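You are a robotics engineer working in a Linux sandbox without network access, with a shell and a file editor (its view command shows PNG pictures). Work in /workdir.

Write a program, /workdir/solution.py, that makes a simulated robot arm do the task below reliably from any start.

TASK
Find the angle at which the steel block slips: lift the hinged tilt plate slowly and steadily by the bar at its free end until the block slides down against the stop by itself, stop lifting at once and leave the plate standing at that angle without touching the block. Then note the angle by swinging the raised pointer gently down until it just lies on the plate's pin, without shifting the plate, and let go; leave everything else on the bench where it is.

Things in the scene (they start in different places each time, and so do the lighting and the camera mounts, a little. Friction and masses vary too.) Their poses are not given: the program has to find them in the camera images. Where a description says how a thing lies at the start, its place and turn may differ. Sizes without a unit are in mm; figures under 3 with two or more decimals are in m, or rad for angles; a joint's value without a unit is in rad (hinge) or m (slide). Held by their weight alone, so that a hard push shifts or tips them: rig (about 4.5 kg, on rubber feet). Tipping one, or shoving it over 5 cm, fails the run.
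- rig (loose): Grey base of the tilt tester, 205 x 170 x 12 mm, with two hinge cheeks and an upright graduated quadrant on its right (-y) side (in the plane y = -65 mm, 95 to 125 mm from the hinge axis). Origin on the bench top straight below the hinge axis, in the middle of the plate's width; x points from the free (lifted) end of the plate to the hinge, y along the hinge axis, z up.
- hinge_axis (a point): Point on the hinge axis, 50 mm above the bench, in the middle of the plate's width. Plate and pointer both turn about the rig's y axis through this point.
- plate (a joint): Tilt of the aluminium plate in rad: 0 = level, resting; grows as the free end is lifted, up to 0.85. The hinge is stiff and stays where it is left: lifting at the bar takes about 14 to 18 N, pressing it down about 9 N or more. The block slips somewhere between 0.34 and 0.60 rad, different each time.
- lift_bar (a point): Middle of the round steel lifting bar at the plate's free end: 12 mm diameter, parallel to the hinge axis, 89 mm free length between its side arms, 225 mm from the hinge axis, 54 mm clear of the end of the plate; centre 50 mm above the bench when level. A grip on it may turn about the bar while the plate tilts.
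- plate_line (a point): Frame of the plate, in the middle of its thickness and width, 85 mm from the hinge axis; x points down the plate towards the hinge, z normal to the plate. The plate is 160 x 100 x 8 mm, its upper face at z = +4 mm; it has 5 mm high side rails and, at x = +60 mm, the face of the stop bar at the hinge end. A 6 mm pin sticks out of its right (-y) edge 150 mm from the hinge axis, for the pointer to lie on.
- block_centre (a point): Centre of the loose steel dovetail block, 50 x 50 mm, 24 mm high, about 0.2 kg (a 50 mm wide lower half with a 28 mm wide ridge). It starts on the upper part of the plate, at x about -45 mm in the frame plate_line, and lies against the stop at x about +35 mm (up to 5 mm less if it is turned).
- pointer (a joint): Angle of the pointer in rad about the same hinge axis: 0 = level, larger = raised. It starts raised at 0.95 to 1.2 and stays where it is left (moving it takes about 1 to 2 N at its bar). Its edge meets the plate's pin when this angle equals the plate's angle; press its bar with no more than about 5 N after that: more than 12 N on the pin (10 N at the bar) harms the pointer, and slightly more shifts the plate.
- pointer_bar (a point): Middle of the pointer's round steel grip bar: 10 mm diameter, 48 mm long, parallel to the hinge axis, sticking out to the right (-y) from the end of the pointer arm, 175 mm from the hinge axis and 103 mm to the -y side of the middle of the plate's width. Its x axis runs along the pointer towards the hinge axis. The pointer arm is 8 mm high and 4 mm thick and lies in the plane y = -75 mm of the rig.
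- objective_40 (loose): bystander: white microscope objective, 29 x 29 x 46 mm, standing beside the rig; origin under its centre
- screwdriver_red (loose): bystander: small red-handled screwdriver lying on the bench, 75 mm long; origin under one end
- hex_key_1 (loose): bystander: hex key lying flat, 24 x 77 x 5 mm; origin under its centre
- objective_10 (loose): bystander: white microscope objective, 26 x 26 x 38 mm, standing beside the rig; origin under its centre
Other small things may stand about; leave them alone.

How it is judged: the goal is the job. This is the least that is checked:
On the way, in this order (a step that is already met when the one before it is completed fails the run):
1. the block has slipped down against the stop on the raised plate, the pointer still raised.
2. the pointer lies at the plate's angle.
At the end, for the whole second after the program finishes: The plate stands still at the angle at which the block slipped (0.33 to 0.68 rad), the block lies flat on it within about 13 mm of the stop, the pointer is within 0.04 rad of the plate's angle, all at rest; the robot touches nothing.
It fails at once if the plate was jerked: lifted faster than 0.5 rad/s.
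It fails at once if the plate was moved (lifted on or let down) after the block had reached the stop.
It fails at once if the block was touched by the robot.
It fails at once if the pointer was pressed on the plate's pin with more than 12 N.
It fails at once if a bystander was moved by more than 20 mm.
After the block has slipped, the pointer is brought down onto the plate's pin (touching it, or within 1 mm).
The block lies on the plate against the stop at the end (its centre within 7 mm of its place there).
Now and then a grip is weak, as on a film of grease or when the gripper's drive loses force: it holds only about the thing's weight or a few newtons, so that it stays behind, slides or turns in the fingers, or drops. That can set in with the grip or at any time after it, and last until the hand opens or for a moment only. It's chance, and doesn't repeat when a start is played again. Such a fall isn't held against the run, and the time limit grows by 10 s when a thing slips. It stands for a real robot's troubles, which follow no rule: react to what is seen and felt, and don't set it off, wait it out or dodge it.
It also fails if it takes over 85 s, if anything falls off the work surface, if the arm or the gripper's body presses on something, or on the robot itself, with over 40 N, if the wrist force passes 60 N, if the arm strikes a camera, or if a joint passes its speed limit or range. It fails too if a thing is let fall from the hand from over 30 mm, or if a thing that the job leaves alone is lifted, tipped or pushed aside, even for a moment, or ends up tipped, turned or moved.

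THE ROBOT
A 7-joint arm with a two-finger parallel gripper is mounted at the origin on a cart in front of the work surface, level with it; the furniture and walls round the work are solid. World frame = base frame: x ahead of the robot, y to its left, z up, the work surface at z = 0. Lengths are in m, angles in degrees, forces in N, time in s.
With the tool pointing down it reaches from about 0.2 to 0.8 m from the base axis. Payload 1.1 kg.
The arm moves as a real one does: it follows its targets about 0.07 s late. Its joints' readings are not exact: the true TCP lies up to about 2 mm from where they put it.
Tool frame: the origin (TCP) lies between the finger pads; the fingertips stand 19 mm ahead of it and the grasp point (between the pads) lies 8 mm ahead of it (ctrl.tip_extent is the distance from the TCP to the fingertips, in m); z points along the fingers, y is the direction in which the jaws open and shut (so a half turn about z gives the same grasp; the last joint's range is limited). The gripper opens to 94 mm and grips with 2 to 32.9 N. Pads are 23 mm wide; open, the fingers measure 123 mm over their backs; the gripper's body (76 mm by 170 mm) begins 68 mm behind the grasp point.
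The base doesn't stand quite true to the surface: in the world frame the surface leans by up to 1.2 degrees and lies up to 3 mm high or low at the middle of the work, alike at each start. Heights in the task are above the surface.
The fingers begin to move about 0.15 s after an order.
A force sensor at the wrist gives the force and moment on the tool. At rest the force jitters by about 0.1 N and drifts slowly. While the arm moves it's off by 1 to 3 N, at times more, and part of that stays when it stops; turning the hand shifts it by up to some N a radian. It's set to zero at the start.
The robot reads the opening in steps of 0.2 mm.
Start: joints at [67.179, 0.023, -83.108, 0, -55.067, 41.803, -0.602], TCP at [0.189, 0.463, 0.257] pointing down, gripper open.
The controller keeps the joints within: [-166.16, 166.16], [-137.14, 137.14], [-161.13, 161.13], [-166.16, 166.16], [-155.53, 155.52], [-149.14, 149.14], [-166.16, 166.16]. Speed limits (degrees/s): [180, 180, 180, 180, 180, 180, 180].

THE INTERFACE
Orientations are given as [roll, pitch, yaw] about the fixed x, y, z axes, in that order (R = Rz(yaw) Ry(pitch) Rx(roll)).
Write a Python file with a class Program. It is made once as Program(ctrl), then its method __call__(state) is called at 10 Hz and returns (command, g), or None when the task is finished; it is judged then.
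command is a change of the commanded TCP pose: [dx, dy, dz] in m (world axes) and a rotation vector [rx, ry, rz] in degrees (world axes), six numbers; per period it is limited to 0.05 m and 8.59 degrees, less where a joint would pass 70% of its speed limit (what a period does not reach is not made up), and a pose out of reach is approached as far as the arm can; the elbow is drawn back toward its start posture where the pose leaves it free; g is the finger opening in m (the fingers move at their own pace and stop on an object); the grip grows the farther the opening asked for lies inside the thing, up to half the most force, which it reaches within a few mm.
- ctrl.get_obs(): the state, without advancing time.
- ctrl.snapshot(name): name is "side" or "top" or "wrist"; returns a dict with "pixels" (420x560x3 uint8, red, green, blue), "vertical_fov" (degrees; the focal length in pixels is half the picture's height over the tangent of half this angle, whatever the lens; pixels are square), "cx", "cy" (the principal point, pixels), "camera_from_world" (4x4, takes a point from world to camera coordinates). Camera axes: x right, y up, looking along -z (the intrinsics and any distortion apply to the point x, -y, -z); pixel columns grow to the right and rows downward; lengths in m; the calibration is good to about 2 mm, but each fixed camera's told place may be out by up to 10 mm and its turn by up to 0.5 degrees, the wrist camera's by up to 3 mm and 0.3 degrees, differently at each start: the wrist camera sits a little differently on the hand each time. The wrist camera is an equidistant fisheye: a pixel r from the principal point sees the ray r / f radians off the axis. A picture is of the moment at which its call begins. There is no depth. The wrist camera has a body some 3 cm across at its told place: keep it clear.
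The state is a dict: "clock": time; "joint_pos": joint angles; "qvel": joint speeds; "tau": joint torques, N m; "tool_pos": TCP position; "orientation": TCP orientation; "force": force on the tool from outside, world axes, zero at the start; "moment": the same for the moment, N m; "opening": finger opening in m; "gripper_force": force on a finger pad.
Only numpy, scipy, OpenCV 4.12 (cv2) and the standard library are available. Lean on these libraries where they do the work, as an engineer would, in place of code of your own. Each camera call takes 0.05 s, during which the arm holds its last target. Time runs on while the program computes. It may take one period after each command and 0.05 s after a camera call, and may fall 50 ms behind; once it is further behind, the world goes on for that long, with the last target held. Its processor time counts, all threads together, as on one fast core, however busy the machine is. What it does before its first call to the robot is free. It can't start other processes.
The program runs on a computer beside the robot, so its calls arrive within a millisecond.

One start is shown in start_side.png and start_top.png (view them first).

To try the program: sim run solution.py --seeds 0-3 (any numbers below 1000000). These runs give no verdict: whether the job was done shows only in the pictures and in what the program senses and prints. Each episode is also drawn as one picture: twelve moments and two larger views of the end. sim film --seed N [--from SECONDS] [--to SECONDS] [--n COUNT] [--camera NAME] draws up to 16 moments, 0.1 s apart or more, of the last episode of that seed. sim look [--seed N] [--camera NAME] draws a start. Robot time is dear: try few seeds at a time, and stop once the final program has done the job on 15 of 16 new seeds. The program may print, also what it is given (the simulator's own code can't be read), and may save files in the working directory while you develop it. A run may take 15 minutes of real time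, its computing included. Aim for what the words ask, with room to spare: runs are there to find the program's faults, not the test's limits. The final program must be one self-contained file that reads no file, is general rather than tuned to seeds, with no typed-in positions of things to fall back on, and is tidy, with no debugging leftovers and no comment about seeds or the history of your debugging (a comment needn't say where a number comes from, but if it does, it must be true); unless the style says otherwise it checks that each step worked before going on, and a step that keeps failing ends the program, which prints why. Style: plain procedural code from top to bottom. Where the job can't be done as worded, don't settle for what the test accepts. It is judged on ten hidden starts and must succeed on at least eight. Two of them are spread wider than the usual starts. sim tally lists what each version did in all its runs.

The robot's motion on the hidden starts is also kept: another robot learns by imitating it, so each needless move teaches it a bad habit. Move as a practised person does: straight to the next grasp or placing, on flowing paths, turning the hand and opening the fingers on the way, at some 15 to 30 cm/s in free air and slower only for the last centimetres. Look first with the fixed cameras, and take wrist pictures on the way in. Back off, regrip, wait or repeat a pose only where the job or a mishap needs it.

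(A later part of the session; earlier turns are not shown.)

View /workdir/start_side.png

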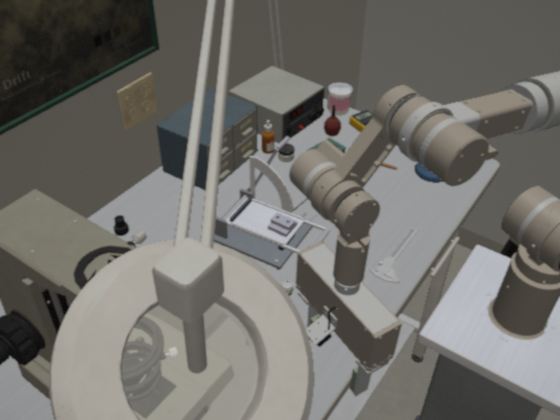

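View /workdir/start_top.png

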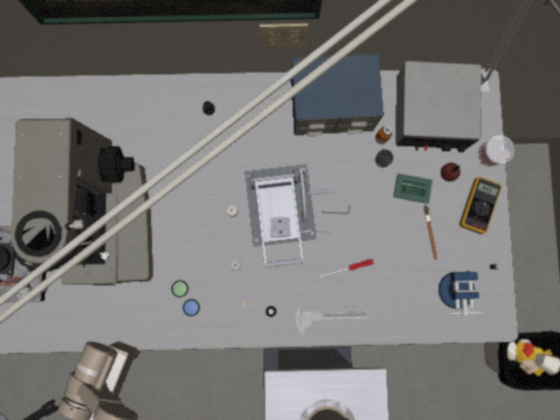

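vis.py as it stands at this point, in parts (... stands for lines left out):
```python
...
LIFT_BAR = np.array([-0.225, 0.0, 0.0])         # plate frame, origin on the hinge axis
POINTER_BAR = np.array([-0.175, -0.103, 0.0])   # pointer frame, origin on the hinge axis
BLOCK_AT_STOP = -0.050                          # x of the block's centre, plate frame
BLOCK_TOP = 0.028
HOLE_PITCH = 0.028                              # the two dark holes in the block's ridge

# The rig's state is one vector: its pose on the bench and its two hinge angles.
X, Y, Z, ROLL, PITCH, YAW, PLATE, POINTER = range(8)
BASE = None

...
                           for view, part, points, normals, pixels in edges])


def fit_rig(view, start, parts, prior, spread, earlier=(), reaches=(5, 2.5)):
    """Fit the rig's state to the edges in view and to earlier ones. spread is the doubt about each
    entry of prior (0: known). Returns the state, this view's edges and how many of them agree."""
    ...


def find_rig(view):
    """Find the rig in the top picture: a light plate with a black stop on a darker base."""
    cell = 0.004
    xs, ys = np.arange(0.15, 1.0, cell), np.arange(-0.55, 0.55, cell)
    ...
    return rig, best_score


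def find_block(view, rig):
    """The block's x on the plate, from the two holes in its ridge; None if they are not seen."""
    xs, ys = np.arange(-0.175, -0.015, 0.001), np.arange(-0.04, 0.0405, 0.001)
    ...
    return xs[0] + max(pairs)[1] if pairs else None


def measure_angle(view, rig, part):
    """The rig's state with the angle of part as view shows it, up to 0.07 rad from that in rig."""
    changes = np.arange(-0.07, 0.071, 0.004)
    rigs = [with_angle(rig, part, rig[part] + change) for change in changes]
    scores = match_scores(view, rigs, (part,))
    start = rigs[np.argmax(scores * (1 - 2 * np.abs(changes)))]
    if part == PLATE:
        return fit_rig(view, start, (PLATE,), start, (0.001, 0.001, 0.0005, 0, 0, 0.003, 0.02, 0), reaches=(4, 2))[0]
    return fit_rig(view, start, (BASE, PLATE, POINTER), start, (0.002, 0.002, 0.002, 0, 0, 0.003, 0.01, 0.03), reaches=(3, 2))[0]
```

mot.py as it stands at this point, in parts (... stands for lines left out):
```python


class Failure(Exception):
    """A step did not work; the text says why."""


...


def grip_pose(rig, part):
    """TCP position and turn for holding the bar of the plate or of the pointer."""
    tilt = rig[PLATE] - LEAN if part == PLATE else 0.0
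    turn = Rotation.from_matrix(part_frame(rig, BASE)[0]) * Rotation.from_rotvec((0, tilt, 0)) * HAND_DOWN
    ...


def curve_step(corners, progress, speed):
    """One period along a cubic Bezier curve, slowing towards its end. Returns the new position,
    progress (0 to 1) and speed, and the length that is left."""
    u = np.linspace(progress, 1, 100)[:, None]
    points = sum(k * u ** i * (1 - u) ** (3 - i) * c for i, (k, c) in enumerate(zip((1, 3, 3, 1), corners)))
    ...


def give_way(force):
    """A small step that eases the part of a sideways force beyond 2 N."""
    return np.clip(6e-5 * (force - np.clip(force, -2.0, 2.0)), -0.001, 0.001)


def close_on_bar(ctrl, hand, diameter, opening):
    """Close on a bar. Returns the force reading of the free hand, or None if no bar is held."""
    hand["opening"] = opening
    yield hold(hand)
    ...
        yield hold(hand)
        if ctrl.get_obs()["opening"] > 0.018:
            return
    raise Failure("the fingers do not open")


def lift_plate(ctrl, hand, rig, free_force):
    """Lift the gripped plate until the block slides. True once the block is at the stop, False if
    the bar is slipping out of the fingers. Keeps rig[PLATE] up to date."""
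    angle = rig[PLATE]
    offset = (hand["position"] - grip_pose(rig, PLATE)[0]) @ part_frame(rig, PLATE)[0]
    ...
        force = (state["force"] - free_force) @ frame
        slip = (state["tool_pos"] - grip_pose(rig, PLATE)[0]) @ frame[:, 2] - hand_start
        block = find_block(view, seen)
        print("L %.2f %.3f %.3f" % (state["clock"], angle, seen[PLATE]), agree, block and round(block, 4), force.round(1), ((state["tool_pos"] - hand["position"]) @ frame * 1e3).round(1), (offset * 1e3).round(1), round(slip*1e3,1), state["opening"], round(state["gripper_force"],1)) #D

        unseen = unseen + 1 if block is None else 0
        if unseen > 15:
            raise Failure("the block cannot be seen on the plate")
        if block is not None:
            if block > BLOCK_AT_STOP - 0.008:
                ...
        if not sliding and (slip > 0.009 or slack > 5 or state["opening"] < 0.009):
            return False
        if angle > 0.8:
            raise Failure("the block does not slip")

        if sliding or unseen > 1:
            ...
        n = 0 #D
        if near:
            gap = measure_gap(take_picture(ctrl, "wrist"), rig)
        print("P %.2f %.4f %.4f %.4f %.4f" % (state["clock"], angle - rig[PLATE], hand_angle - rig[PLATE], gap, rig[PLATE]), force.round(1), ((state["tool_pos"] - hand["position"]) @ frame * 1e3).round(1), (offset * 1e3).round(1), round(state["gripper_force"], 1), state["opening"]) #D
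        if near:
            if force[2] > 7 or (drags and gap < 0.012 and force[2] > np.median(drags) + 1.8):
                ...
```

```bash
cd /workdir; python3 - <<'E'
s=open('vis.py').read()
s='''"""Tilt tester: lift the plate until the block slips, then lay the pointer on the plate's pin.

The top camera finds the rig and the wrist camera refines its pose on the way in. While lifting,
the hand turns with the plate and watches the block. The pointer is lowered by sight and stopped
by feel. Lengths are in m and angles in rad unless stated.
"""
'''+s
s=s[:s.index("def measure_angle")]+'''def measure_angle(view, rig, part):
    """The rig's state as a close wrist picture shows it; part may be 0.07 rad from where rig has it."""
    changes = np.arange(-0.07, 0.071, 0.004)
    rigs = [with_angle(rig, part, rig[part] + change) for change in changes]
    start = rigs[np.argmax(match_scores(view, rigs, (part,)) * (1 - 2 * np.abs(changes)))]
    if part == PLATE:
        parts, spread = (PLATE,), (0.001, 0.001, 0.0005, 0, 0, 0.003, 0.02, 0)
    else:
        parts, spread = (BASE, PLATE, POINTER), (0.002, 0.002, 0.002, 0, 0, 0.003, 0.01, 0.03)
    return fit_rig(view, start, parts, start, spread)[0]
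'''
s=s.replace("reaches=(5, 2.5)","reaches=(5, 3, 2)")
s=s.replace('''    """Find the rig in the top picture: a light plate with a black stop on a darker base."""''','''    """Find the rig in the top picture: a light plate with a black stop on a darker base. Returns
    its state and the correlation with that pattern."""''')
s=s.replace("def find_block(view, rig):",'''def with_best_shift(view, rig):
    """The rig's state moved across the bench, by up to 3 cm, to where it fits the picture best."""
    shifts = np.arange(-0.03, 0.031, 0.0025)
    rigs = [rig + (dx, dy, 0, 0, 0, 0, 0, 0) for dx in shifts for dy in shifts]
    return rigs[np.argmax(match_scores(view, rigs, (BASE, PLATE)))]


def pointer_scores(view, rig):
    """How well each of the angles that the raised pointer may have fits the picture."""
    return match_scores(view, [with_angle(rig, POINTER, angle) for angle in RAISED_ANGLES], (POINTER,))


def find_block(view, rig):''')
s=s.replace("\n# The rig's state","RAISED_ANGLES = np.arange(0.90, 1.25, 0.005)    # where the pointer may be at the start\n\n# The rig's state")
s=s.replace("BLOCK_TOP = 0.028\n","BLOCK_TOP = 0.028                               # z of the top of its ridge\n")
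s=s.replace("# The rig's state is one vector: its pose on the bench and its two hinge angles.","# The rig's state is one vector: its pose on the bench and its two hinge angles. Its parts are\n# named BASE, PLATE and POINTER.")
open('vis.py','w').write(s)
E
cat > mot.py <<'E'


# ---------------------------------------------------------------- moving
PERIOD = 0.1
PICTURE_PERIOD = 0.15       # a period with one camera call in it
OPEN = 0.040
GRIP_DEPTH = 0.006          # how far ahead of the TCP a bar is held
LEAN = 0.3                  # between hand and plate normal; keeps the stop in the wrist picture
HAND_DOWN = Rotation.from_euler("xyz", (180, 0, -90), degrees=True)   # jaws along x, camera on +y
UP = np.array([0.0, 0.0, 1.0])
MAX_GRIPS = 6


class Failure(Exception):
    """A step did not work; the text says why."""


def steer(hand, position, turn):
    """The command that takes the commanded pose, kept in hand, to position and turn."""
    command = np.r_[position - hand["position"], (turn * hand["turn"].inv()).as_rotvec(degrees=True)]
    hand["position"], hand["turn"] = position, turn
    return command, hand["opening"]


def hold(hand):
    return np.zeros(6), hand["opening"]


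def turn_towards(start, end, share):
    return Rotation.from_rotvec(share * (end * start.inv()).as_rotvec()) * start


def grip_pose(rig, part):
    """TCP position and turn for holding the bar of the plate or of the pointer."""
    tilt = Rotation.from_rotvec((0, rig[PLATE] - LEAN if part == PLATE else 0, 0))
    turn = Rotation.from_matrix(part_frame(rig, BASE)[0]) * tilt * HAND_DOWN
    bar = to_world(rig, part, LIFT_BAR if part == PLATE else POINTER_BAR)
    return bar - turn.apply((0, 0, GRIP_DEPTH)), turn


def held_angle(state, rig):
    """The angle about the hinge axis of a bar that is held at the usual depth in the fingers."""
    turn, origin = part_frame(rig, BASE)
    fingers = Rotation.from_euler("xyz", state["orientation"], degrees=True).apply((0, 0, GRIP_DEPTH))
    x, _, z = (state["tool_pos"] + fingers - origin) @ turn
    return np.arctan2(z, -x)


def curve_step(corners, progress, speed):
    """One period along a cubic Bezier curve, slowing towards its end. Returns the new position,
    progress (0 to 1) and speed, and the length that is left."""
    u = np.linspace(progress, 1, 100)[:, None]
    points = np.hstack([(1 - u) ** 3, 3 * u * (1 - u) ** 2, 3 * u ** 2 * (1 - u), u ** 3]) @ np.array(corners)
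    lengths = np.r_[0, np.cumsum(np.linalg.norm(np.diff(points, axis=0), axis=1))]
    speed = min(speed + 0.07, 0.28, 0.025 + 2.4 * lengths[-1])
    step = speed * PERIOD
    position = np.array([np.interp(step, lengths, axis) for axis in points.T])
    return position, np.interp(step, lengths, u[:, 0]), speed, max(lengths[-1] - step, 0.0)


def sweep_to_bar(ctrl, hand, rig, part, leave=0.0, arrive=0.0):
    """Sweep to a bar, setting out along leave and coming in along the fingers from arrive away.
    Yields each command with the length left; rig may be improved in place meanwhile."""
    start, start_turn = hand["position"], hand["turn"]
    goal, goal_turn = grip_pose(rig, part)
    progress = speed = 0.0
    while progress < 1:
        if np.linalg.norm(ctrl.get_obs()["force"]) > 30:
            raise Failure("the hand ran into something on its way to a bar")
        position, turn = grip_pose(rig, part)
        follow = max(0.4, progress ** 6)
        goal, goal_turn = goal + follow * (position - goal), turn_towards(goal_turn, turn, follow)
        corners = start, start + leave, goal - goal_turn.apply((0, 0, arrive)), goal
        position, progress, speed, left = curve_step(corners, progress, speed)
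        share = 0.5 - 0.5 * np.cos(np.pi * min(progress / 0.85, 1))
        yield steer(hand, position, turn_towards(start_turn, goal_turn, share)), left


def give_way(force):
    """A small step that eases the part of a sideways force beyond 2 N."""
    return np.clip(7e-5 * (force - np.clip(force, -2.0, 2.0)), -0.001, 0.001)


def close_on_bar(ctrl, hand, diameter, opening):
    """Close on a bar. Returns the force reading of the free hand, or None if no bar is held."""
    hand["opening"] = opening
    yield hold(hand)
    free_force = ctrl.get_obs()["force"]
    for _ in range(12):
        yield hold(hand)
        state = ctrl.get_obs()
        if abs(state["opening"] - diameter) < 0.0015 and state["gripper_force"] > 1:
            print("grip", state["clock"], state["opening"], state["gripper_force"], state["force"] - free_force) #D
            return free_force
    print("NO GRIP", state["clock"], state["opening"], state["gripper_force"]) #D
    return None


def let_go(ctrl, hand):
    hand["opening"] = OPEN
    for _ in range(15):
        yield hold(hand)
        if ctrl.get_obs()["opening"] > 0.018:
            return
    raise Failure("the fingers do not open")


# ---------------------------------------------------------------- the job
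def at_stop(block):
    return block is not None and block > BLOCK_AT_STOP - 0.008


def approach_plate(ctrl, hand, rig):
    """Go to the lift bar, refining rig from wrist pictures on the way in."""
    rough, edges = rig.copy(), []
    across = (grip_pose(rig, PLATE)[0] - hand["position"]) * (0.45, 0.45, 0)
    for command, left in sweep_to_bar(ctrl, hand, rig, PLATE, across, 0.22):
        yield command
        if 0.04 < left < 0.17:
            view = take_picture(ctrl, "wrist")
            start = rig if edges else with_best_shift(view, rig)
            fitted, found, agree = fit_rig(view, start, (BASE, PLATE), rough,
                                           (0.02, 0.02, 0.006, 0.01, 0.01, 0.05, 0, 0), edges)
            print("in", round(left, 3), fitted, agree, find_block(view, fitted)) #D
            if agree > 100:
                rig[:] = fitted
                edges += found
        elif left <= 0.04 and not edges:
            raise Failure("the wrist camera does not find the rig")


def lift_plate(ctrl, hand, rig, free_force):
    """Lift the gripped plate until the block slides. True once the block is at the stop, False if
    the bar slips in the fingers. Keeps rig[PLATE] up to date."""
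    angle = rig[PLATE]
    offset = (hand["position"] - grip_pose(rig, PLATE)[0]) @ part_frame(rig, PLATE)[0]
    lead = first_lead = held_angle(ctrl.get_obs(), rig) - angle     # of the hand over the plate
    track, unseen, slack, rate = [], 0, 0, 0.0
    while angle < 0.8:
        state = ctrl.get_obs()
        view = take_picture(ctrl, "wrist")
        hand_angle = held_angle(state, rig)
        seen = measure_angle(view, with_angle(rig, PLATE, hand_angle - lead), PLATE)
        rig[PLATE], lead = seen[PLATE], hand_angle - seen[PLATE]
        force = (state["force"] - free_force) @ part_frame(rig, PLATE)[0]
        block = find_block(view, seen)
        print("L %.2f %.3f %.3f" % (state["clock"], angle, seen[PLATE]), block and round(block, 4), force.round(1), (offset * 1e3).round(1), round((lead - first_lead) * 225, 1), state["opening"], round(state["gripper_force"], 1), round(rate, 2)) #D
        if at_stop(block):
            return True

        if block is None:
            unseen += 1
            if unseen > 15:
                raise Failure("the block cannot be seen on the plate")
        else:
            unseen = 0
            track.append(block)
        sliding = len(track) > 3 and track[-1] - np.median(track[-6:-2]) > 0.0018
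        slack = slack + 1 if rate > 0 and force[2] > -6 else 0
        if not sliding and (lead - first_lead > 0.02 or slack > 6 or state["opening"] < 0.010):
            return False

        if sliding or unseen > 1:
            rate = -0.04 if force[2] < -9 else 0.0      # take the strain off, so that the plate stands
        else:
            rate = min(max(rate, 0) + 0.04, np.interp(angle, (0.24, 0.32), (0.10, 0.05)))
        angle += rate * PICTURE_PERIOD
        offset[:2] += give_way(force[:2])
        moved = with_angle(rig, PLATE, angle)
        position, turn = grip_pose(moved, PLATE)
        yield steer(hand, position + part_frame(moved, PLATE)[0] @ offset, turn)
    raise Failure("the block does not slip")


def tilt_until_block_slips(ctrl, hand, rig):
    """Grip the lift bar and lift; grip again where the plate stands if the bar slips away."""
    for _ in range(MAX_GRIPS):
        free_force = yield from close_on_bar(ctrl, hand, 0.012, 0.0)
        done = free_force is not None and (yield from lift_plate(ctrl, hand, rig, free_force))
        yield from let_go(ctrl, hand)
        if done:
            return
        print("The lift bar slipped; gripping it again.")
        view = take_picture(ctrl, "wrist")
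        seen = measure_angle(view, rig, PLATE)
        rig[PLATE] = seen[PLATE]
        if at_stop(find_block(view, seen)):
            return
        for command, _ in sweep_to_bar(ctrl, hand, rig, PLATE):
            yield command
    raise Failure("the lift bar cannot be held")


def approach_pointer(ctrl, hand, rig, scores):
    """Go from the lift bar to the pointer's bar, measuring both angles on the way in."""
    rough, blocks = rig.copy(), []
    for command, left in sweep_to_bar(ctrl, hand, rig, POINTER, hand["turn"].apply((0, 0, -0.09)), 0.12):
        yield command
        if 0.03 < left < 0.10:
            view = take_picture(ctrl, "wrist")
            seen, _, agree = fit_rig(view, rig, (BASE, PLATE), rough,
                                     (0.002, 0.002, 0.002, 0, 0, 0.003, 0.02, 0))
            if agree > 100:
                scores = scores + pointer_scores(view, seen)
                seen[POINTER] = RAISED_ANGLES[np.argmax(scores)]
                rig[:] = fit_rig(view, seen, (POINTER,), seen, (0, 0, 0, 0, 0, 0, 0, 0.02))[0]
                blocks.append(find_block(view, seen))
            print("pt", round(left, 3), rig, agree, blocks[-1:], scores.max().round(1)) #D
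        elif left <= 0.03 and not blocks:
            raise Failure("the wrist camera does not find the pointer")


def lower_pointer(ctrl, hand, rig, free_force):
    """Swing the gripped pointer down. True once the pin is felt. Keeps rig's angles up to date."""
    angle = rig[POINTER]
    offset = hand["position"] - grip_pose(rig, POINTER)[0]
    lead = held_angle(ctrl.get_obs(), rig) - angle                  # of the hand over the pointer
    rate, drags, pressing = 0.0, [], False
    while angle > rig[PLATE] - 0.08:
        state = ctrl.get_obs()
        rig[POINTER] = held_angle(state, rig) - lead
        frame = part_frame(rig, POINTER)[0]
        force = (state["force"] - free_force) @ frame
        gap = min(angle, rig[POINTER]) - rig[PLATE]
        if gap < 0.07 or drags:
            rig[PLATE:] = measure_angle(take_picture(ctrl, "wrist"), rig, POINTER)[PLATE:]
            lead = held_angle(state, rig) - rig[POINTER]
            gap = rig[POINTER] - rig[PLATE]
            drags.append(force[2])
        print("P %.2f %.4f %.4f %.4f %.4f" % (state["clock"], angle - rig[PLATE], lead, gap, rig[PLATE]), force.round(1), (offset * 1e3).round(1), round(state["gripper_force"], 1), state["opening"]) #D
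        was_pressing, pressing = pressing, gap < 0.02 and force[2] > np.median(drags) + 1.5
        if pressing and (was_pressing or gap < 0.0):
            return True
        if force[2] > 7:
            return gap < 0.02

        rate = min(rate + 0.1, 0.6, 0.04 + 2.5 * max(gap - 0.025, 0))
        angle -= rate * PERIOD
        offset += frame[:, :2] @ give_way(force[:2])
        position, turn = grip_pose(with_angle(rig, POINTER, angle), POINTER)
        yield steer(hand, position + offset, turn)
    return False


def lay_pointer_on_pin(ctrl, hand, rig):
    """Grip the pointer lightly, lower it and let go; grip again if it has stayed behind."""
    for _ in range(MAX_GRIPS):
        free_force = yield from close_on_bar(ctrl, hand, 0.010, 0.0096)
        felt = free_force is not None and (yield from lower_pointer(ctrl, hand, rig, free_force))
        yield from let_go(ctrl, hand)
        rig[PLATE:] = measure_angle(take_picture(ctrl, "wrist"), rig, POINTER)[PLATE:]
        print("released", felt, rig[POINTER] - rig[PLATE], rig[PLATE]) #D
        if rig[POINTER] - rig[PLATE] < (0.008 if felt else -0.002):
            return
        print("The pointer is not on the pin; gripping it again.")
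        for command, _ in sweep_to_bar(ctrl, hand, rig, POINTER):
            yield command
    raise Failure("the pointer does not come down on the pin")


def job(ctrl):
    state = ctrl.get_obs()
    hand = {"position": np.array(state["tool_pos"]), "opening": OPEN,
            "turn": Rotation.from_euler("xyz", state["orientation"], degrees=True)}

    top = take_picture(ctrl, "top")
    rig, likeness = find_rig(top)
    if likeness < 0.5:
        raise Failure("the top camera does not find the rig")
    rig = fit_rig(top, rig, (BASE, PLATE), rig, (0.02, 0.02, 0, 0, 0, 0.1, 0, 0), reaches=(3, 2))[0]
    scores = pointer_scores(top, rig)
    rig[POINTER] = RAISED_ANGLES[np.argmax(scores)]
    print("top", likeness, rig) #D

    yield from approach_plate(ctrl, hand, rig)
    yield from tilt_until_block_slips(ctrl, hand, rig)
    yield from approach_pointer(ctrl, hand, rig, scores)
    yield from lay_pointer_on_pin(ctrl, hand, rig)

    for rise in (0.005, 0.011, 0.015, 0.012, 0.006, 0.001):
        yield steer(hand, hand["position"] + rise * UP, hand["turn"])
    view = take_picture(ctrl, "wrist")
    seen = measure_angle(view, rig, POINTER)
    block = find_block(view, seen)
    print("end", seen, seen[POINTER] - seen[PLATE], block) #D
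    if not at_stop(block):
        raise Failure("the block is not seen against the stop at the end")
    print(f"Slip angle: plate {seen[PLATE]:.3f} rad, pointer {seen[POINTER]:.3f} rad.")


class Program:
    def __init__(self, ctrl):
        self.steps = job(ctrl)

    def __call__(self, state):
        try:
            return next(self.steps, None)
        except Failure as failure:
            print(f"Stopped: {failure}.")
            return None
E
cat > build.sh <<'E'
cat vis.py mot.py wrap.py > dev.py; cat vis.py mot.py | grep -v '#D$' > solution.py
E
sh build.sh; sim run dev.py --seeds 3-6; cat > show.sh <<'E'
for k in "$@"; do echo "== r$k"; awk '/^L /{n++; L[n]=$0; next} {if(n){for(i=1;i<=n;i++) if(i<4||i>n-9||i%10==0) print L[i]; n=0} print}' d/r$k.txt; done
E
sh show.sh 3 4 5 6
```

```text
seed 3: ran (20.54 s, 0.64 s of it while the program computed)
  peaks (forces smoothed over 0.04 s; joint_speed as a share of its limit): {'wrist_N': 17.5, 'joint_speed': 0.3}
  printed:
    /workdir/d/r5
seed 4: ran (20.49 s, 0.64 s of it while the program computed)
  peaks (forces smoothed over 0.04 s; joint_speed as a share of its limit): {'wrist_N': 17.35, 'joint_speed': 0.16}
  printed:
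    /workdir/d/r3
seed 5: ran (19.48 s, 0.63 s of it while the program computed)
  peaks (forces smoothed over 0.04 s; joint_speed as a share of its limit): {'wrist_N': 17.87, 'joint_speed': 0.21}
  printed:
    /workdir/d/r4
seed 6: ran (20.27 s, 0.67 s of it while the program computed)
  peaks (forces smoothed over 0.04 s; joint_speed as a share of its limit): {'wrist_N': 17.12, 'joint_speed': 0.27}
  printed:
    /workdir/d/r6
seed 3 drawn, picture: /workdir/pics/film_10_3.png
seed 4 drawn, picture: /workdir/pics/film_10_4.png
seed 5 drawn, picture: /workdir/pics/film_10_5.png
seed 6 drawn, picture: /workdir/pics/film_10_6.png
4 run
== r3
top 0.8307152390480042 [ 0.6532  0.1702  0.      0.      0.     -0.2694  0.      1.185 ]
in 0.146 [ 0.6644  0.168   0.0004  0.013  -0.0043 -0.2547  0.      1.185 ] 236 -0.12873763295078894
in 0.119 [ 0.6645  0.168   0.0003  0.0152 -0.0052 -0.2555  0.      1.185 ] 219 -0.1287724894796478
in 0.091 [ 0.6644  0.1681  0.0002  0.0161 -0.004  -0.2562  0.      1.185 ] 218 -0.12886606654333677
in 0.067 [ 0.6644  0.1682  0.0001  0.0167 -0.004  -0.2566  0.      1.185 ] 221 -0.1289115142581539
in 0.048 [ 0.6644  0.1682  0.0001  0.0172 -0.0041 -0.2568  0.      1.185 ] 212 -0.12898070437192255
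grip 3.0 0.011484 16.449919492006302 [-8.667   4.7647  5.3672]
L 3.00 0.000 -0.002 -0.1285 [-9.6  2.5  5.4] [-0.  0.  0.] 0.3 0.011484 16.4 0.0
L 3.15 0.006 -0.002 -0.1284 [-6.4  2.9  4.7] [-0.5  0.   0. ] 0.4 0.011484 16.5 0.04
L 3.30 0.018 -0.002 -0.1285 [ 2.3  5.8 -3.9] [-0.8  0.1  0. ] 0.5 0.011484 16.5 0.08
L 4.35 0.123 0.087 -0.129 [  3.8   4.9 -14.8] [0.6 2.2 0. ] -0.6 0.011484 16.4 0.1
L 5.85 0.271 0.259 -0.1288 [  0.3  -4.8 -14.9] [1.2 2.  0. ] -0.4 0.011484 16.4 0.09
L 7.35 0.359 0.352 -0.1288 [  1.1  -2.8 -14.1] [1.2 0.7 0. ] -0.4 0.011484 16.4 0.05
L 8.85 0.434 0.429 -0.1289 [  0.7  -2.8 -14.5] [1.2 0.4 0. ] -0.6 0.011484 16.4 0.05
L 10.35 0.509 0.504 -0.1288 [  1.2  -2.2 -14.6] [ 1.2 -0.   0. ] -0.5 0.011484 16.4 0.05
L 10.50 0.516 0.512 -0.1289 [  0.7  -2.8 -14.4] [ 1.2 -0.1  0. ] -0.5 0.011484 16.4 0.05
L 10.65 0.524 0.520 -0.1289 [  1.1  -2.6 -14.3] [ 1.2 -0.1  0. ] -0.7 0.011484 16.4 0.05
L 10.80 0.531 0.528 -0.1288 [  1.5  -2.6 -14.2] [ 1.2 -0.2  0. ] -0.7 0.011484 16.4 0.05
L 10.95 0.539 0.536 -0.1266 [  1.4  -1.8 -13.8] [ 1.2 -0.2  0. ] -0.8 0.011484 16.4 0.05
L 11.10 0.533 0.540 -0.1159 [  0.3  -2.2 -13.4] [ 1.2 -0.2  0. ] -0.8 0.011484 16.4 -0.04
L 11.25 0.527 0.540 -0.0955 [-5.5 -3.8 -8. ] [ 1.2 -0.2  0. ] -0.9 0.011484 16.4 -0.04
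L 11.40 0.527 0.538 -0.0659 [-5.6 -4.  -8.2] [ 0.9 -0.3  0. ] -0.4 0.011484 16.4 0.0
L 11.55 0.527 0.538 -0.0515 [-4.8 -4.2 -9.4] [ 0.7 -0.5  0. ] -0.4 0.011484 16.4 0.0
pt 0.076 [ 0.6629  0.1672 -0.0015  0.0172 -0.0041 -0.2574  0.547   1.1738] 229 [np.float64(-0.049983071314621014)] 4.9
pt 0.055 [ 0.663   0.1668 -0.0018  0.0172 -0.0041 -0.2581  0.548   1.1689] 217 [np.float64(-0.05018321644250831)] 7.9
pt 0.04 [ 0.6631  0.167  -0.0018  0.0172 -0.0041 -0.2577  0.548   1.1707] 206 [np.float64(-0.050246234250187566)] 11.8
grip 14.15 0.009701999999999999 4.7007666528224945 [ 1.4866  0.3326 -0.51  ]
P 14.15 0.6227 0.0059 0.6227 0.5480 [1.  0.7 1. ] [0. 0. 0.] 4.7 0.009701999999999999
P 14.25 0.6127 0.0059 0.6127 0.5480 [-4.1 -0.2  1.6] [0. 0. 0.] 6.1 0.009701999999999999
P 14.35 0.5927 0.0059 0.5927 0.5480 [-10.2   1.3   0.9] [-0.1  0.   0.1] 6.1 0.009701999999999999
P 14.45 0.5627 0.0059 0.5627 0.5480 [-9.1  3.8  2.2] [-0.3  0.1  0.7] 6.1 0.009701999999999999
P 14.55 0.5227 0.0059 0.5227 0.5480 [-6.6  7.   1.7] [-0.5  0.2  1.1] 6.2 0.009701999999999999
P 14.65 0.4727 0.0059 0.4727 0.5480 [-5.   6.3  1.6] [-0.5  0.6  1.4] 6.2 0.009701999999999999
P 14.75 0.4127 0.0059 0.4127 0.5480 [-3.7  4.5  1.6] [-0.5  0.9  1.6] 6.2 0.009701999999999999
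P 14.85 0.3527 0.0059 0.3527 0.5480 [-2.8  3.5  1.7] [-0.5  1.1  1.7] 6.2 0.009701999999999999
P 14.95 0.2927 0.0059 0.2927 0.5480 [-2.8  3.5  1.1] [-0.6  1.2  1.8] 6.2 0.009701999999999999
P 15.05 0.2327 0.0059 0.2327 0.5480 [-2.2  2.8  1.3] [-0.6  1.3  1.8] 6.2 0.009701999999999999
P 15.15 0.1768 0.0059 0.1768 0.5480 [2.1 1.  0.7] [-0.6  1.4  1.8] 6.1 0.009701999999999999
P 15.25 0.1348 0.0059 0.1348 0.5480 [ 6.5 -1.4  1.6] [-0.6  1.4  1.8] 6.2 0.009701999999999999
P 15.35 0.1034 0.0059 0.1034 0.5480 [ 8.5 -2.8  1.1] [-0.3  1.3  1.6] 6.2 0.009701999999999999
P 15.45 0.0798 0.0059 0.0798 0.5480 [ 5.7 -1.8  1.5] [0.  1.2 1.3] 6.1 0.009701999999999999
P 15.55 0.0595 -0.0075 0.0869 0.5506 [ 5.2 -2.2  1.1] [0.2 1.1 1.2] 6.1 0.009701999999999999
P 15.70 0.0399 -0.0103 0.0714 0.5507 [ 4.8 -3.6  1.7] [0.4 1.1 1. ] 6.1 0.009701999999999999
P 15.85 0.0231 -0.0111 0.0522 0.5519 [ 4.4 -2.7  1.6] [0.5 0.9 0.9] 6.1 0.009701999999999999
P 16.00 0.0130 -0.0098 0.0370 0.5512 [ 4.6 -2.3  1.2] [0.6 0.8 0.8] 6.1 0.009701999999999999
P 16.15 0.0039 -0.0110 0.0267 0.5533 [ 5.2 -2.7  1.3] [0.8 0.8 0.7] 6.1 0.009701999999999999
P 16.30 -0.0011 -0.0108 0.0192 0.5539 [ 5.  -2.5  0.7] [0.9 0.7 0.6] 6.1 0.009701999999999999
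P 16.45 -0.0049 -0.0111 0.0150 0.5536 [ 4.3 -1.8  1.2] [1.1 0.6 0.5] 6.1 0.009701999999999999
P 16.60 -0.0066 -0.0102 0.0110 0.5514 [ 5.4 -3.   1.2] [1.2 0.6 0.4] 6.1 0.009701999999999999
P 16.75 -0.0122 -0.0111 0.0054 0.5530 [ 4.7 -2.2  1.2] [1.4 0.5 0.3] 6.1 0.009701999999999999
P 16.90 -0.0151 -0.0108 0.0017 0.5518 [ 4.  -2.9  1.3] [1.6 0.4 0.2] 6.1 0.009701999999999999
P 17.05 -0.0201 -0.0109 -0.0010 0.5529 [ 4.7 -2.9  1.4] [1.7 0.3 0.1] 6.1 0.009701999999999999
P 17.20 -0.0259 -0.0139 -0.0036 0.5547 [ 3.7 -2.7  1.4] [1.8 0.2 0. ] 6.1 0.009701999999999999
P 17.35 -0.0317 -0.0164 -0.0064 0.5565 [ 2.9 -4.2  2.2] [ 1.9  0.1 -0.1] 6.1 0.009701999999999999
P 17.50 -0.0369 -0.0176 -0.0074 0.5577 [ 2.2 -4.4  3.6] [ 1.9 -0.  -0.1] 6.1 0.009701999999999999
released True -0.010241629447139466 0.5561859951365548
end [ 0.663   0.1677 -0.0025  0.0172 -0.0041 -0.2559  0.5495  0.5431] -0.0063948981123331805 -0.04936708467505996
Slip angle: plate 0.549 rad, pointer 0.543 rad.
== r4
top 0.7871907949447632 [ 0.7015  0.0949  0.      0.      0.     -0.1661  0.      0.96  ]
in 0.156 [ 0.708   0.0978  0.0003  0.0155 -0.0092 -0.1576  0.      0.96  ] 229 -0.13526521990235152
in 0.129 [ 0.708   0.098   0.0005  0.0173 -0.0104 -0.1574  0.      0.96  ] 223 -0.13511815362769644
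in 0.101 [ 0.7081  0.0981  0.0004  0.0185 -0.0107 -0.1579  0.      0.96  ] 201 -0.13517972805430525
in 0.074 [ 0.708   0.0982  0.0003  0.0193 -0.0092 -0.1583  0.      0.96  ] 214 -0.13538310694390165
in 0.054 [ 0.708   0.0984  0.0002  0.0195 -0.009  -0.1585  0.      0.96  ] 214 -0.13540715944387105
grip 3.3 0.011484 16.44020453095436 [-9.7197  6.4495  7.8451]
L 3.30 0.000 0.002 -0.1351 [-10.6   5.    7.8] [-0. -0.  0.] -0.4 0.011484 16.4 0.0
L 3.45 0.006 0.003 -0.1352 [-7.6  5.4  6.2] [-0.6  0.2  0. ] -0.6 0.011484 16.4 0.04
L 3.60 0.018 0.004 -0.1354 [  6.1   5.6 -10.8] [-1.   0.4  0. ] -0.6 0.011484 16.4 0.08
L 4.65 0.123 0.084 -0.1352 [  5.7   4.9 -14.8] [1.3 2.1 0. ] -0.4 0.011484 16.5 0.1
L 6.15 0.271 0.257 -0.1351 [ -2.2  -2.2 -14.9] [1.9 2.4 0. ] -0.3 0.011484 16.5 0.09
L 7.65 0.359 0.351 -0.1353 [ -1.9  -2.3 -14.7] [1.7 2.2 0. ] -0.6 0.011484 16.5 0.05
L 9.15 0.434 0.429 -0.1354 [ -2.   -1.9 -13.7] [1.7 2.  0. ] -1.0 0.011484 16.5 0.05
L 9.45 0.449 0.443 -0.1353 [ -1.9  -2.1 -14.3] [1.7 2.  0. ] -0.8 0.011484 16.5 0.05
L 9.60 0.456 0.451 -0.1354 [ -1.8  -2.7 -13.7] [1.7 2.  0. ] -0.8 0.011484 16.5 0.05
L 9.75 0.464 0.458 -0.1353 [ -1.3  -2.3 -14. ] [1.7 1.9 0. ] -0.7 0.011484 16.5 0.05
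L 9.90 0.471 0.466 -0.1353 [ -1.8  -1.5 -14.2] [1.7 1.9 0. ] -0.8 0.011484 16.5 0.05
L 10.05 0.479 0.475 -0.1335 [ -1.6  -2.1 -14. ] [1.7 1.9 0. ] -1.0 0.011484 16.5 0.05
L 10.20 0.473 0.479 -0.1242 [ -2.2  -2.2 -13.8] [1.7 1.9 0. ] -0.9 0.011484 16.5 -0.04
L 10.35 0.467 0.479 -0.106 [-9.2 -2.8 -6.8] [1.7 1.9 0. ] -1.0 0.011484 16.5 -0.04
L 10.50 0.467 0.479 -0.0798 [-8.3 -2.7 -7.9] [1.2 1.8 0. ] -1.1 0.011484 16.5 0.0
L 10.65 0.467 0.478 -0.0517 [-8.  -3.1 -8.3] [0.7 1.8 0. ] -0.7 0.011484 16.4 0.0
pt 0.089 [ 0.7069  0.0981 -0.0021  0.0195 -0.009  -0.1601  0.4918  0.9752] 257 [np.float64(-0.049709889157322634)] 3.3
pt 0.065 [ 0.7069  0.0982 -0.0021  0.0195 -0.009  -0.1599  0.4935  0.9685] 233 [np.float64(-0.04958454535915696)] 5.9
pt 0.047 [ 0.707   0.0982 -0.0021  0.0195 -0.009  -0.159   0.4908  0.9642] 226 [np.float64(-0.04952026761278433)] 9.3
pt 0.033 [ 0.7071  0.0982 -0.0026  0.0195 -0.009  -0.16    0.4974  0.9662] 210 [np.float64(-0.04999783037792105)] 13.0
grip 13.3 0.009701999999999999 4.70182903110981 [ 1.9241 -0.8241 -1.2594]
P 13.30 0.4688 0.0061 0.4688 0.4974 [ 2.2 -0.5  0.9] [ 0. -0.  0.] 4.7 0.009701999999999999
P 13.40 0.4588 0.0061 0.4588 0.4974 [-2.7 -0.7  1.3] [ 0. -0. -0.] 6.1 0.009701999999999999
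P 13.50 0.4388 0.0061 0.4388 0.4974 [-9.9  0.9  1. ] [-0.  0.  0.] 6.3 0.009701999999999999
P 13.60 0.4088 0.0061 0.4088 0.4974 [-9.2  3.9  1.1] [-0.3  0.   0.5] 6.3 0.009701999999999999
P 13.70 0.3688 0.0061 0.3688 0.4974 [-6.1  6.4  1. ] [-0.6  0.2  0.9] 6.2 0.009701999999999999
P 13.80 0.3188 0.0061 0.3188 0.4974 [-4.4  7.1  1.3] [-0.8  0.6  1.1] 6.3 0.009701999999999999
P 13.90 0.2588 0.0061 0.2588 0.4974 [-3.4  6.9  1.7] [-0.8  0.9  1.2] 6.4 0.009701999999999999
P 14.00 0.1988 0.0061 0.1988 0.4974 [-2.6  5.2  2.1] [-0.8  1.3  1.3] 6.5 0.009701999999999999
P 14.10 0.1513 0.0061 0.1513 0.4974 [-1.1  3.6  0.3] [-0.8  1.5  1.3] 6.4 0.009701999999999999
P 14.20 0.1158 0.0061 0.1158 0.4974 [ 4.1 -2.5  0.8] [-0.8  1.6  1.3] 6.4 0.009701999999999999
P 14.30 0.0891 0.0061 0.0891 0.4974 [ 7.3 -4.6  0.8] [-0.7  1.6  1.2] 6.4 0.009701999999999999
P 14.40 0.0709 -0.0119 0.1029 0.4955 [ 6.6 -5.3  1.4] [-0.4  1.3  1. ] 6.3 0.009701999999999999
P 14.55 0.0489 -0.0130 0.0828 0.4941 [ 4.3 -4.7  1.6] [-0.2  1.1  0.9] 6.3 0.009701999999999999
P 14.70 0.0312 -0.0116 0.0588 0.4933 [ 4.5 -3.5  1.2] [-0.1  0.9  0.8] 6.3 0.009701999999999999
P 14.85 0.0168 -0.0139 0.0421 0.4953 [ 4.3 -3.5  1.6] [0.  0.7 0.7] 6.2 0.009701999999999999
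P 15.00 0.0078 -0.0147 0.0304 0.4960 [ 4.4 -2.6  1.5] [0.2 0.6 0.6] 6.2 0.009701999999999999
P 15.15 0.0002 -0.0170 0.0237 0.4983 [ 5.  -3.9  1.2] [0.3 0.5 0.5] 6.2 0.009701999999999999
P 15.30 -0.0035 -0.0165 0.0183 0.4980 [ 4.7 -3.7  0.8] [0.5 0.4 0.4] 6.2 0.009701999999999999
P 15.45 -0.0079 -0.0161 0.0132 0.4984 [ 4.6 -2.9  0.9] [0.6 0.2 0.3] 6.2 0.009701999999999999
P 15.60 -0.0100 -0.0136 0.0081 0.4964 [ 4.2 -3.3  0.7] [0.8 0.2 0.2] 6.2 0.009701999999999999
P 15.75 -0.0144 -0.0141 0.0028 0.4969 [ 4.2 -5.7  0.8] [0.9 0.1 0.1] 6.2 0.009701999999999999
P 15.90 -0.0185 -0.0154 -0.0007 0.4969 [ 3.9 -5.1  0.9] [ 1.  -0.2  0.1] 6.2 0.009701999999999999
P 16.05 -0.0221 -0.0135 -0.0070 0.4966 [ 3.8 -4.2  0.9] [ 1.1 -0.5  0. ] 6.2 0.009701999999999999
P 16.20 -0.0250 -0.0123 -0.0090 0.4955 [ 3.2 -4.   1.3] [ 1.1 -0.6 -0.1] 6.2 0.009701999999999999
P 16.35 -0.0288 -0.0122 -0.0095 0.4953 [ 2.4 -4.2  2.7] [ 1.2 -0.8 -0.1] 6.2 0.009701999999999999
P 16.50 -0.0328 -0.0123 -0.0103 0.4953 [ 1.4 -4.   3.8] [ 1.2 -0.9 -0.1] 6.2 0.009701999999999999
released True -0.008902607113101868 0.4931150108460578
end [ 0.7072  0.0985 -0.0026  0.0195 -0.009  -0.1587  0.4918  0.486 ] -0.005798031371553214 -0.04939410901739802
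Slip angle: plate 0.492 rad, pointer 0.486 rad.
== r5
top 0.8661875128746033 [ 0.6404  0.0946  0.      0.      0.     -0.0112  0.      1.16  ]
in 0.153 [ 0.6428  0.1026  0.0015  0.0124 -0.0016 -0.0104  0.      1.16  ] 207 -0.13515426373744113
in 0.125 [ 0.643   0.1028  0.0018  0.0149 -0.0051 -0.01    0.      1.16  ] 213 -0.13498041078558015
in 0.096 [ 0.6433  0.1029  0.0017  0.0155 -0.0068 -0.0097  0.      1.16  ] 203 -0.1349809273435955
in 0.071 [ 0.6432  0.103   0.0017  0.0155 -0.0064 -0.0097  0.      1.16  ] 199 -0.13483590122824957
in 0.051 [ 0.6433  0.1031  0.0016  0.0162 -0.0067 -0.0097  0.      1.16  ] 212 -0.1347571035172402
grip 3.3 0.011484 16.44854709506035 [-4.7264  1.0677  5.0092]
L 3.30 0.000 0.000 -0.1345 [-4.7  1.1  5. ] [-0. -0.  0.] -0.0 0.011484 16.4 0.0
L 3.45 0.006 0.001 -0.1345 [-0.8  2.2  3.1] [-0.2 -0.   0. ] -0.3 0.011484 16.4 0.04
L 3.60 0.018 0.001 -0.1345 [  9.9   3.4 -13.8] [-0.2  0.   0. ] 0.1 0.011484 16.4 0.08
L 4.65 0.123 0.085 -0.1346 [  5.9   3.4 -14.1] [2.8 0.6 0. ] -0.0 0.011484 16.5 0.1
L 6.15 0.271 0.255 -0.1344 [ -2.4   0.2 -14.9] [3.2 0.8 0. ] 0.1 0.011484 16.5 0.09
L 7.65 0.359 0.348 -0.1346 [ -1.9  -0.4 -14.5] [3.1 0.8 0. ] -0.2 0.011484 16.5 0.05
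L 9.15 0.434 0.424 -0.1346 [ -1.4  -0.2 -14.3] [3.1 0.8 0. ] -0.2 0.011484 16.5 0.05
L 10.65 0.509 0.499 -0.1346 [ -1.4  -0.2 -15.3] [3.  0.8 0. ] 0.0 0.011484 16.5 0.05
L 10.80 0.516 0.508 -0.1346 [ -1.3  -0.2 -14.5] [3.  0.8 0. ] -0.2 0.011484 16.5 0.05
L 10.95 0.524 0.515 -0.1346 [ -1.1  -0.  -14.4] [3.  0.8 0. ] 0.0 0.011484 16.5 0.05
L 11.10 0.531 0.522 -0.1346 [ -0.8  -0.3 -14.3] [3.  0.8 0. ] 0.1 0.011484 16.5 0.05
L 11.25 0.539 0.531 -0.1326 [ -1.3  -0.  -14.5] [3.  0.8 0. ] -0.2 0.011484 16.5 0.05
L 11.40 0.533 0.536 -0.1224 [ -1.8  -0.4 -13.8] [3.  0.8 0. ] -0.2 0.011484 16.5 -0.04
L 11.55 0.527 0.536 -0.1025 [-7.6 -0.8 -8.7] [3.  0.8 0. ] -0.3 0.011484 16.5 -0.04
L 11.70 0.527 0.534 -0.0731 [-6.8 -0.9 -9.3] [2.7 0.8 0. ] 0.0 0.011484 16.5 0.0
L 11.85 0.521 0.534 -0.0508 [-8.3 -1.  -5.8] [2.3 0.8 0. ] 0.1 0.011484 16.5 -0.04
pt 0.074 [ 0.6429  0.1027  0.0002  0.0162 -0.0067 -0.0096  0.5386  1.1406] 229 [np.float64(-0.049651646996806964)] 4.5
pt 0.054 [ 0.6428  0.1028  0.0003  0.0162 -0.0067 -0.0099  0.5433  1.138 ] 214 [np.float64(-0.05008618578426008)] 8.0
pt 0.039 [ 0.6429  0.1029  0.0001  0.0162 -0.0067 -0.0097  0.5409  1.1322] 210 [np.float64(-0.05008756527772715)] 12.1
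grip 14.45 0.009701999999999999 4.630793854594231 [ 1.9627  0.0304 -1.5539]
P 14.45 0.5913 0.0070 0.5913 0.5409 [2.2 0.  1.1] [ 0. -0.  0.] 4.6 0.009701999999999999
P 14.55 0.5813 0.0070 0.5813 0.5409 [-3.3 -1.1  1.2] [ 0.  0. -0.] 6.0 0.009701999999999999
P 14.65 0.5613 0.0070 0.5613 0.5409 [-9.8 -1.2  1.4] [-0.  -0.   0.1] 6.2 0.009701999999999999
P 14.75 0.5313 0.0070 0.5313 0.5409 [-9.2  0.2  1.1] [-0.3 -0.   0.6] 6.1 0.009701999999999999
P 14.85 0.4913 0.0070 0.4913 0.5409 [-7.  -1.9  1.3] [-0.5 -0.   1. ] 6.1 0.009701999999999999
P 14.95 0.4413 0.0070 0.4413 0.5409 [-4.1 -0.8  1.3] [-0.7 -0.   1.3] 6.1 0.009701999999999999
P 15.05 0.3813 0.0070 0.3813 0.5409 [-1.5 -2.3  0.7] [-0.8 -0.   1.4] 6.0 0.009701999999999999
P 15.15 0.3213 0.0070 0.3213 0.5409 [-0.3 -1.1  2.9] [-0.8 -0.   1.4] 6.0 0.009701999999999999
P 15.25 0.2613 0.0070 0.2613 0.5409 [ 0.  -1.6  0.9] [-0.8 -0.   1.4] 6.0 0.009701999999999999
P 15.35 0.2013 0.0070 0.2013 0.5409 [ 1.1 -0.7  1.3] [-0.8 -0.   1.4] 6.0 0.009701999999999999
P 15.45 0.1532 0.0070 0.1532 0.5409 [ 1.7 -1.   1. ] [-0.8 -0.   1.4] 6.0 0.009701999999999999
P 15.55 0.1172 0.0070 0.1172 0.5409 [ 6.7 -0.3  0.9] [-0.8 -0.   1.4] 6.1 0.009701999999999999
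P 15.65 0.0901 0.0070 0.0901 0.5409 [7.7 0.6 2.3] [-0.5 -0.   1.2] 6.1 0.009701999999999999
P 15.75 0.0663 0.0001 0.0898 0.5444 [ 6.6 -0.2  1.4] [-0.2 -0.   1. ] 6.1 0.009701999999999999
P 15.90 0.0469 -0.0002 0.0690 0.5436 [ 4.7 -0.3  1.3] [ 0.1 -0.   0.8] 6.1 0.009701999999999999
P 16.05 0.0317 0.0007 0.0503 0.5439 [ 6.  -0.2  0.8] [ 0.2 -0.   0.7] 6.1 0.009701999999999999
P 16.20 0.0202 0.0003 0.0364 0.5450 [5.8 0.  1.4] [ 0.5 -0.   0.5] 6.1 0.009701999999999999
P 16.35 0.0133 -0.0006 0.0268 0.5451 [ 5.3 -0.   1.2] [ 0.7 -0.   0.4] 6.1 0.009701999999999999
P 16.50 0.0103 -0.0000 0.0214 0.5437 [5.3 0.1 1.2] [ 0.9 -0.   0.3] 6.1 0.009701999999999999
P 16.65 0.0063 -0.0001 0.0168 0.5437 [5.  0.2 1.1] [ 1.1 -0.   0.1] 6.1 0.009701999999999999
P 16.80 0.0021 0.0009 0.0114 0.5439 [5.5 0.3 0.8] [ 1.2 -0.   0. ] 6.1 0.009701999999999999
P 16.95 -0.0040 -0.0009 0.0065 0.5460 [4.8 0.6 1. ] [ 1.5 -0.  -0.1] 6.1 0.009701999999999999
P 17.10 -0.0053 0.0031 0.0007 0.5432 [5.2 0.6 1.3] [ 1.6 -0.  -0.2] 6.1 0.009701999999999999
P 17.25 -0.0107 0.0014 -0.0035 0.5447 [5.5 2.5 1.1] [ 1.8 -0.  -0.3] 6.1 0.009701999999999999
P 17.40 -0.0136 0.0014 -0.0066 0.5436 [4.3 3.5 2. ] [ 2.   0.  -0.4] 6.1 0.009701999999999999
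P 17.55 -0.0174 0.0022 -0.0087 0.5433 [2.2 3.1 4.3] [ 2.2  0.1 -0.5] 6.1 0.009701999999999999
released True -0.005843242592603826 0.5461419869594875
end [ 0.6429  0.1034 -0.0002  0.0162 -0.0067 -0.009   0.5432  0.54  ] -0.003124447209006731 -0.04957750038875067
Slip angle: plate 0.543 rad, pointer 0.540 rad.
== r6
top 0.8412166237831116 [ 0.6643  0.0459  0.      0.      0.     -0.1061  0.      1.13  ]
in 0.156 [ 0.6688  0.0475  0.0024  0.0122 -0.008  -0.1107  0.      1.13  ] 208 -0.12403446682811411
in 0.128 [ 0.6687  0.0478  0.0026  0.0149 -0.0096 -0.1105  0.      1.13  ] 200 -0.12385920420593252
in 0.1 [ 0.6688  0.0479  0.0027  0.0154 -0.0106 -0.1104  0.      1.13  ] 190 -0.12393090236623037
in 0.074 [ 0.6686  0.048   0.0025  0.0158 -0.0091 -0.1108  0.      1.13  ] 195 -0.12405034711447925
in 0.053 [ 0.6686  0.0481  0.0023  0.0165 -0.008  -0.1115  0.      1.13  ] 207 -0.12427315995324956
grip 3.4 0.011484 16.45137593150139 [-6.7069  1.8299  7.0536]
L 3.40 0.000 0.004 -0.1243 [-6.8  1.2  7.1] [-0. -0. -0.] -0.8 0.011484 16.5 0.0
L 3.55 0.006 0.003 -0.124 [-3.4  0.5  5.4] [-0.3 -0.  -0. ] -0.6 0.011484 16.4 0.04
L 3.70 0.018 0.003 -0.124 [  8.1   2.7 -11.3] [-0.4 -0.  -0. ] -0.5 0.011484 16.5 0.08
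L 4.75 0.123 0.086 -0.1241 [  5.7   2.4 -14.1] [ 2.2  0.5 -0. ] -0.4 0.011484 16.5 0.1
L 6.25 0.240 0.228 -0.1242 [ -2.3   1.2 -13.8] [ 2.4  0.7 -0. ] -0.5 0.011484 16.4 0.1
L 7.75 0.307 0.306 -0.1242 [  0.7  -2.1 -14.3] [ 0.7  0.7 -0. ] -0.9 0.011484 16.5 0.06
L 9.25 0.383 0.382 -0.123 [  0.9  -3.6 -14.7] [ 0.7  0.1 -0. ] 0.0 0.011484 16.5 0.05
L 10.00 0.421 0.419 -0.1228 [  2.5  -2.  -15. ] [ 0.7 -0.3 -0. ] 0.2 0.011484 16.4 0.05
L 10.15 0.428 0.426 -0.1228 [  3.   -1.9 -13.9] [ 0.7 -0.3 -0. ] 0.3 0.011484 16.4 0.05
L 10.30 0.436 0.434 -0.123 [  3.6  -2.3 -14.4] [ 0.8 -0.3 -0. ] 0.2 0.011484 16.4 0.05
L 10.45 0.443 0.443 -0.1231 [  3.5  -1.8 -14.6] [ 0.9 -0.3 -0. ] -0.1 0.011484 16.5 0.05
L 10.60 0.451 0.449 -0.1206 [  3.7  -2.1 -14.3] [ 1.  -0.3 -0. ] 0.2 0.011484 16.4 0.05
L 10.75 0.445 0.454 -0.1107 [  2.2  -2.  -13.6] [ 1.1 -0.3 -0. ] -0.0 0.011484 16.5 -0.04
L 10.90 0.439 0.454 -0.0916 [-5.3 -2.7 -5.8] [ 1.1 -0.3 -0. ] -0.1 0.011484 16.4 -0.04
L 11.05 0.439 0.457 -0.0642 [-4.2 -2.5 -6.8] [ 0.9 -0.4 -0. ] -0.8 0.011484 16.4 0.0
L 11.20 0.439 0.458 -0.0505 [-3.9 -2.5 -7.1] [ 0.7 -0.4 -0. ] -0.9 0.011484 16.5 0.0
pt 0.081 [ 0.6685  0.0475 -0.0004  0.0165 -0.008  -0.1119  0.469   1.1109] 226 [np.float64(-0.04995408015751787)] 4.0
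pt 0.059 [ 0.6685  0.0474 -0.0008  0.0165 -0.008  -0.1113  0.4702  1.1285] 209 [np.float64(-0.050099516818762735)] 6.9
pt 0.042 [ 0.6687  0.0474 -0.0009  0.0165 -0.008  -0.1118  0.4675  1.1247] 199 [np.float64(-0.05028841361253199)] 10.8
grip 13.8 0.009701999999999999 4.71999317407608 [ 0.0677 -0.0865  0.5347]
P 13.80 0.6573 0.0032 0.6573 0.4675 [-0.4 -0.1  0.3] [-0.  0.  0.] 4.7 0.009701999999999999
P 13.90 0.6473 0.0032 0.6473 0.4675 [-7.3 -1.   1.6] [-0.  0.  0.] 6.1 0.009701999999999999
P 14.00 0.6273 0.0032 0.6273 0.4675 [-9.1  0.2  0.6] [-0.2  0.   0.3] 6.1 0.009701999999999999
P 14.10 0.5973 0.0032 0.5973 0.4675 [-9.4  0.3  1. ] [-0.4  0.   0.8] 6.1 0.009701999999999999
P 14.20 0.5573 0.0032 0.5573 0.4675 [-6.8  1.6  2.1] [-0.6  0.   1.2] 6.1 0.009701999999999999
P 14.30 0.5073 0.0032 0.5073 0.4675 [-4.8  2.6  1.7] [-0.8  0.1  1.5] 6.1 0.009701999999999999
P 14.40 0.4473 0.0032 0.4473 0.4675 [-1.6  2.8  0.7] [-0.9  0.1  1.7] 6.0 0.009701999999999999
P 14.50 0.3873 0.0032 0.3873 0.4675 [-0.2  2.5  2.4] [-0.9  0.2  1.7] 6.0 0.009701999999999999
P 14.60 0.3273 0.0032 0.3273 0.4675 [-0.3  2.1  2. ] [-0.9  0.2  1.7] 6.1 0.009701999999999999
P 14.70 0.2673 0.0032 0.2673 0.4675 [0.6 1.6 2.9] [-0.9  0.2  1.7] 6.1 0.009701999999999999
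P 14.80 0.2073 0.0032 0.2073 0.4675 [-0.3  2.6  1.5] [-0.9  0.2  1.7] 6.1 0.009701999999999999
P 14.90 0.1577 0.0032 0.1577 0.4675 [1.  3.6 1.2] [-0.9  0.3  1.7] 6.1 0.009701999999999999
P 15.00 0.1205 0.0032 0.1205 0.4675 [4.  4.8 1.5] [-0.9  0.4  1.7] 6.1 0.009701999999999999
P 15.10 0.0926 0.0032 0.0926 0.4675 [5.4 6.8 1.5] [-0.7  0.5  1.6] 6.1 0.009701999999999999
P 15.20 0.0717 0.0032 0.0717 0.4675 [5.5 6.9 1.6] [-0.5  0.9  1.5] 6.1 0.009701999999999999
P 15.30 0.0563 -0.0108 0.0833 0.4673 [4.5 6.  1.4] [-0.2  1.2  1.4] 6.1 0.009701999999999999
P 15.45 0.0389 -0.0091 0.0652 0.4660 [3.9 6.2 1.4] [-0.1  1.4  1.3] 6.1 0.009701999999999999
P 15.60 0.0291 -0.0063 0.0485 0.4618 [4.7 6.3 1.3] [0.1 1.7 1.2] 6.2 0.009701999999999999
P 15.75 0.0201 -0.0023 0.0321 0.4609 [4.4 6.6 1.7] [0.3 2.  1.1] 6.2 0.009701999999999999
P 15.90 0.0053 -0.0159 0.0279 0.4699 [4.3 6.3 1.2] [0.5 2.3 1.1] 6.2 0.009701999999999999
P 16.05 -0.0014 -0.0147 0.0187 0.4719 [3.3 6.1 1.6] [0.6 2.6 1. ] 6.2 0.009701999999999999
P 16.20 -0.0054 -0.0147 0.0136 0.4719 [2.9 4.  1.7] [0.8 2.9 0.9] 6.2 0.009701999999999999
P 16.35 -0.0086 -0.0144 0.0097 0.4712 [ 2.7 -2.3  1.5] [0.8 3.  0.9] 6.2 0.009701999999999999
P 16.50 -0.0101 -0.0135 0.0114 0.4686 [ 3.6 -4.9  1.3] [0.9 3.  0.9] 6.1 0.009701999999999999
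P 16.65 -0.0134 -0.0139 0.0113 0.4679 [ 3.6 -5.5  1.9] [0.9 2.8 0.8] 6.1 0.009701999999999999
P 16.80 -0.0183 -0.0132 0.0052 0.4688 [ 2.9 -5.3  1.7] [1.  2.5 0.8] 6.1 0.009701999999999999
P 16.95 -0.0217 -0.0042 -0.0077 0.4682 [ 2.5 -5.1  1.9] [1.  2.3 0.8] 6.1 0.009701999999999999
P 17.10 -0.0250 -0.0114 -0.0044 0.4675 [ 2.2 -4.5  2.3] [1.1 2.1 0.7] 6.1 0.009701999999999999
P 17.25 -0.0290 -0.0115 -0.0058 0.4675 [ 1.3 -4.2  3.5] [1.  1.9 0.7] 6.1 0.009701999999999999
released True -0.016673970518506387 0.4639831439466687
end [ 0.6685  0.048  -0.0008  0.0165 -0.008  -0.1104  0.4691  0.4503] -0.01879201732701813 -0.049478883030300985
Slip angle: plate 0.469 rad, pointer 0.450 rad.
```

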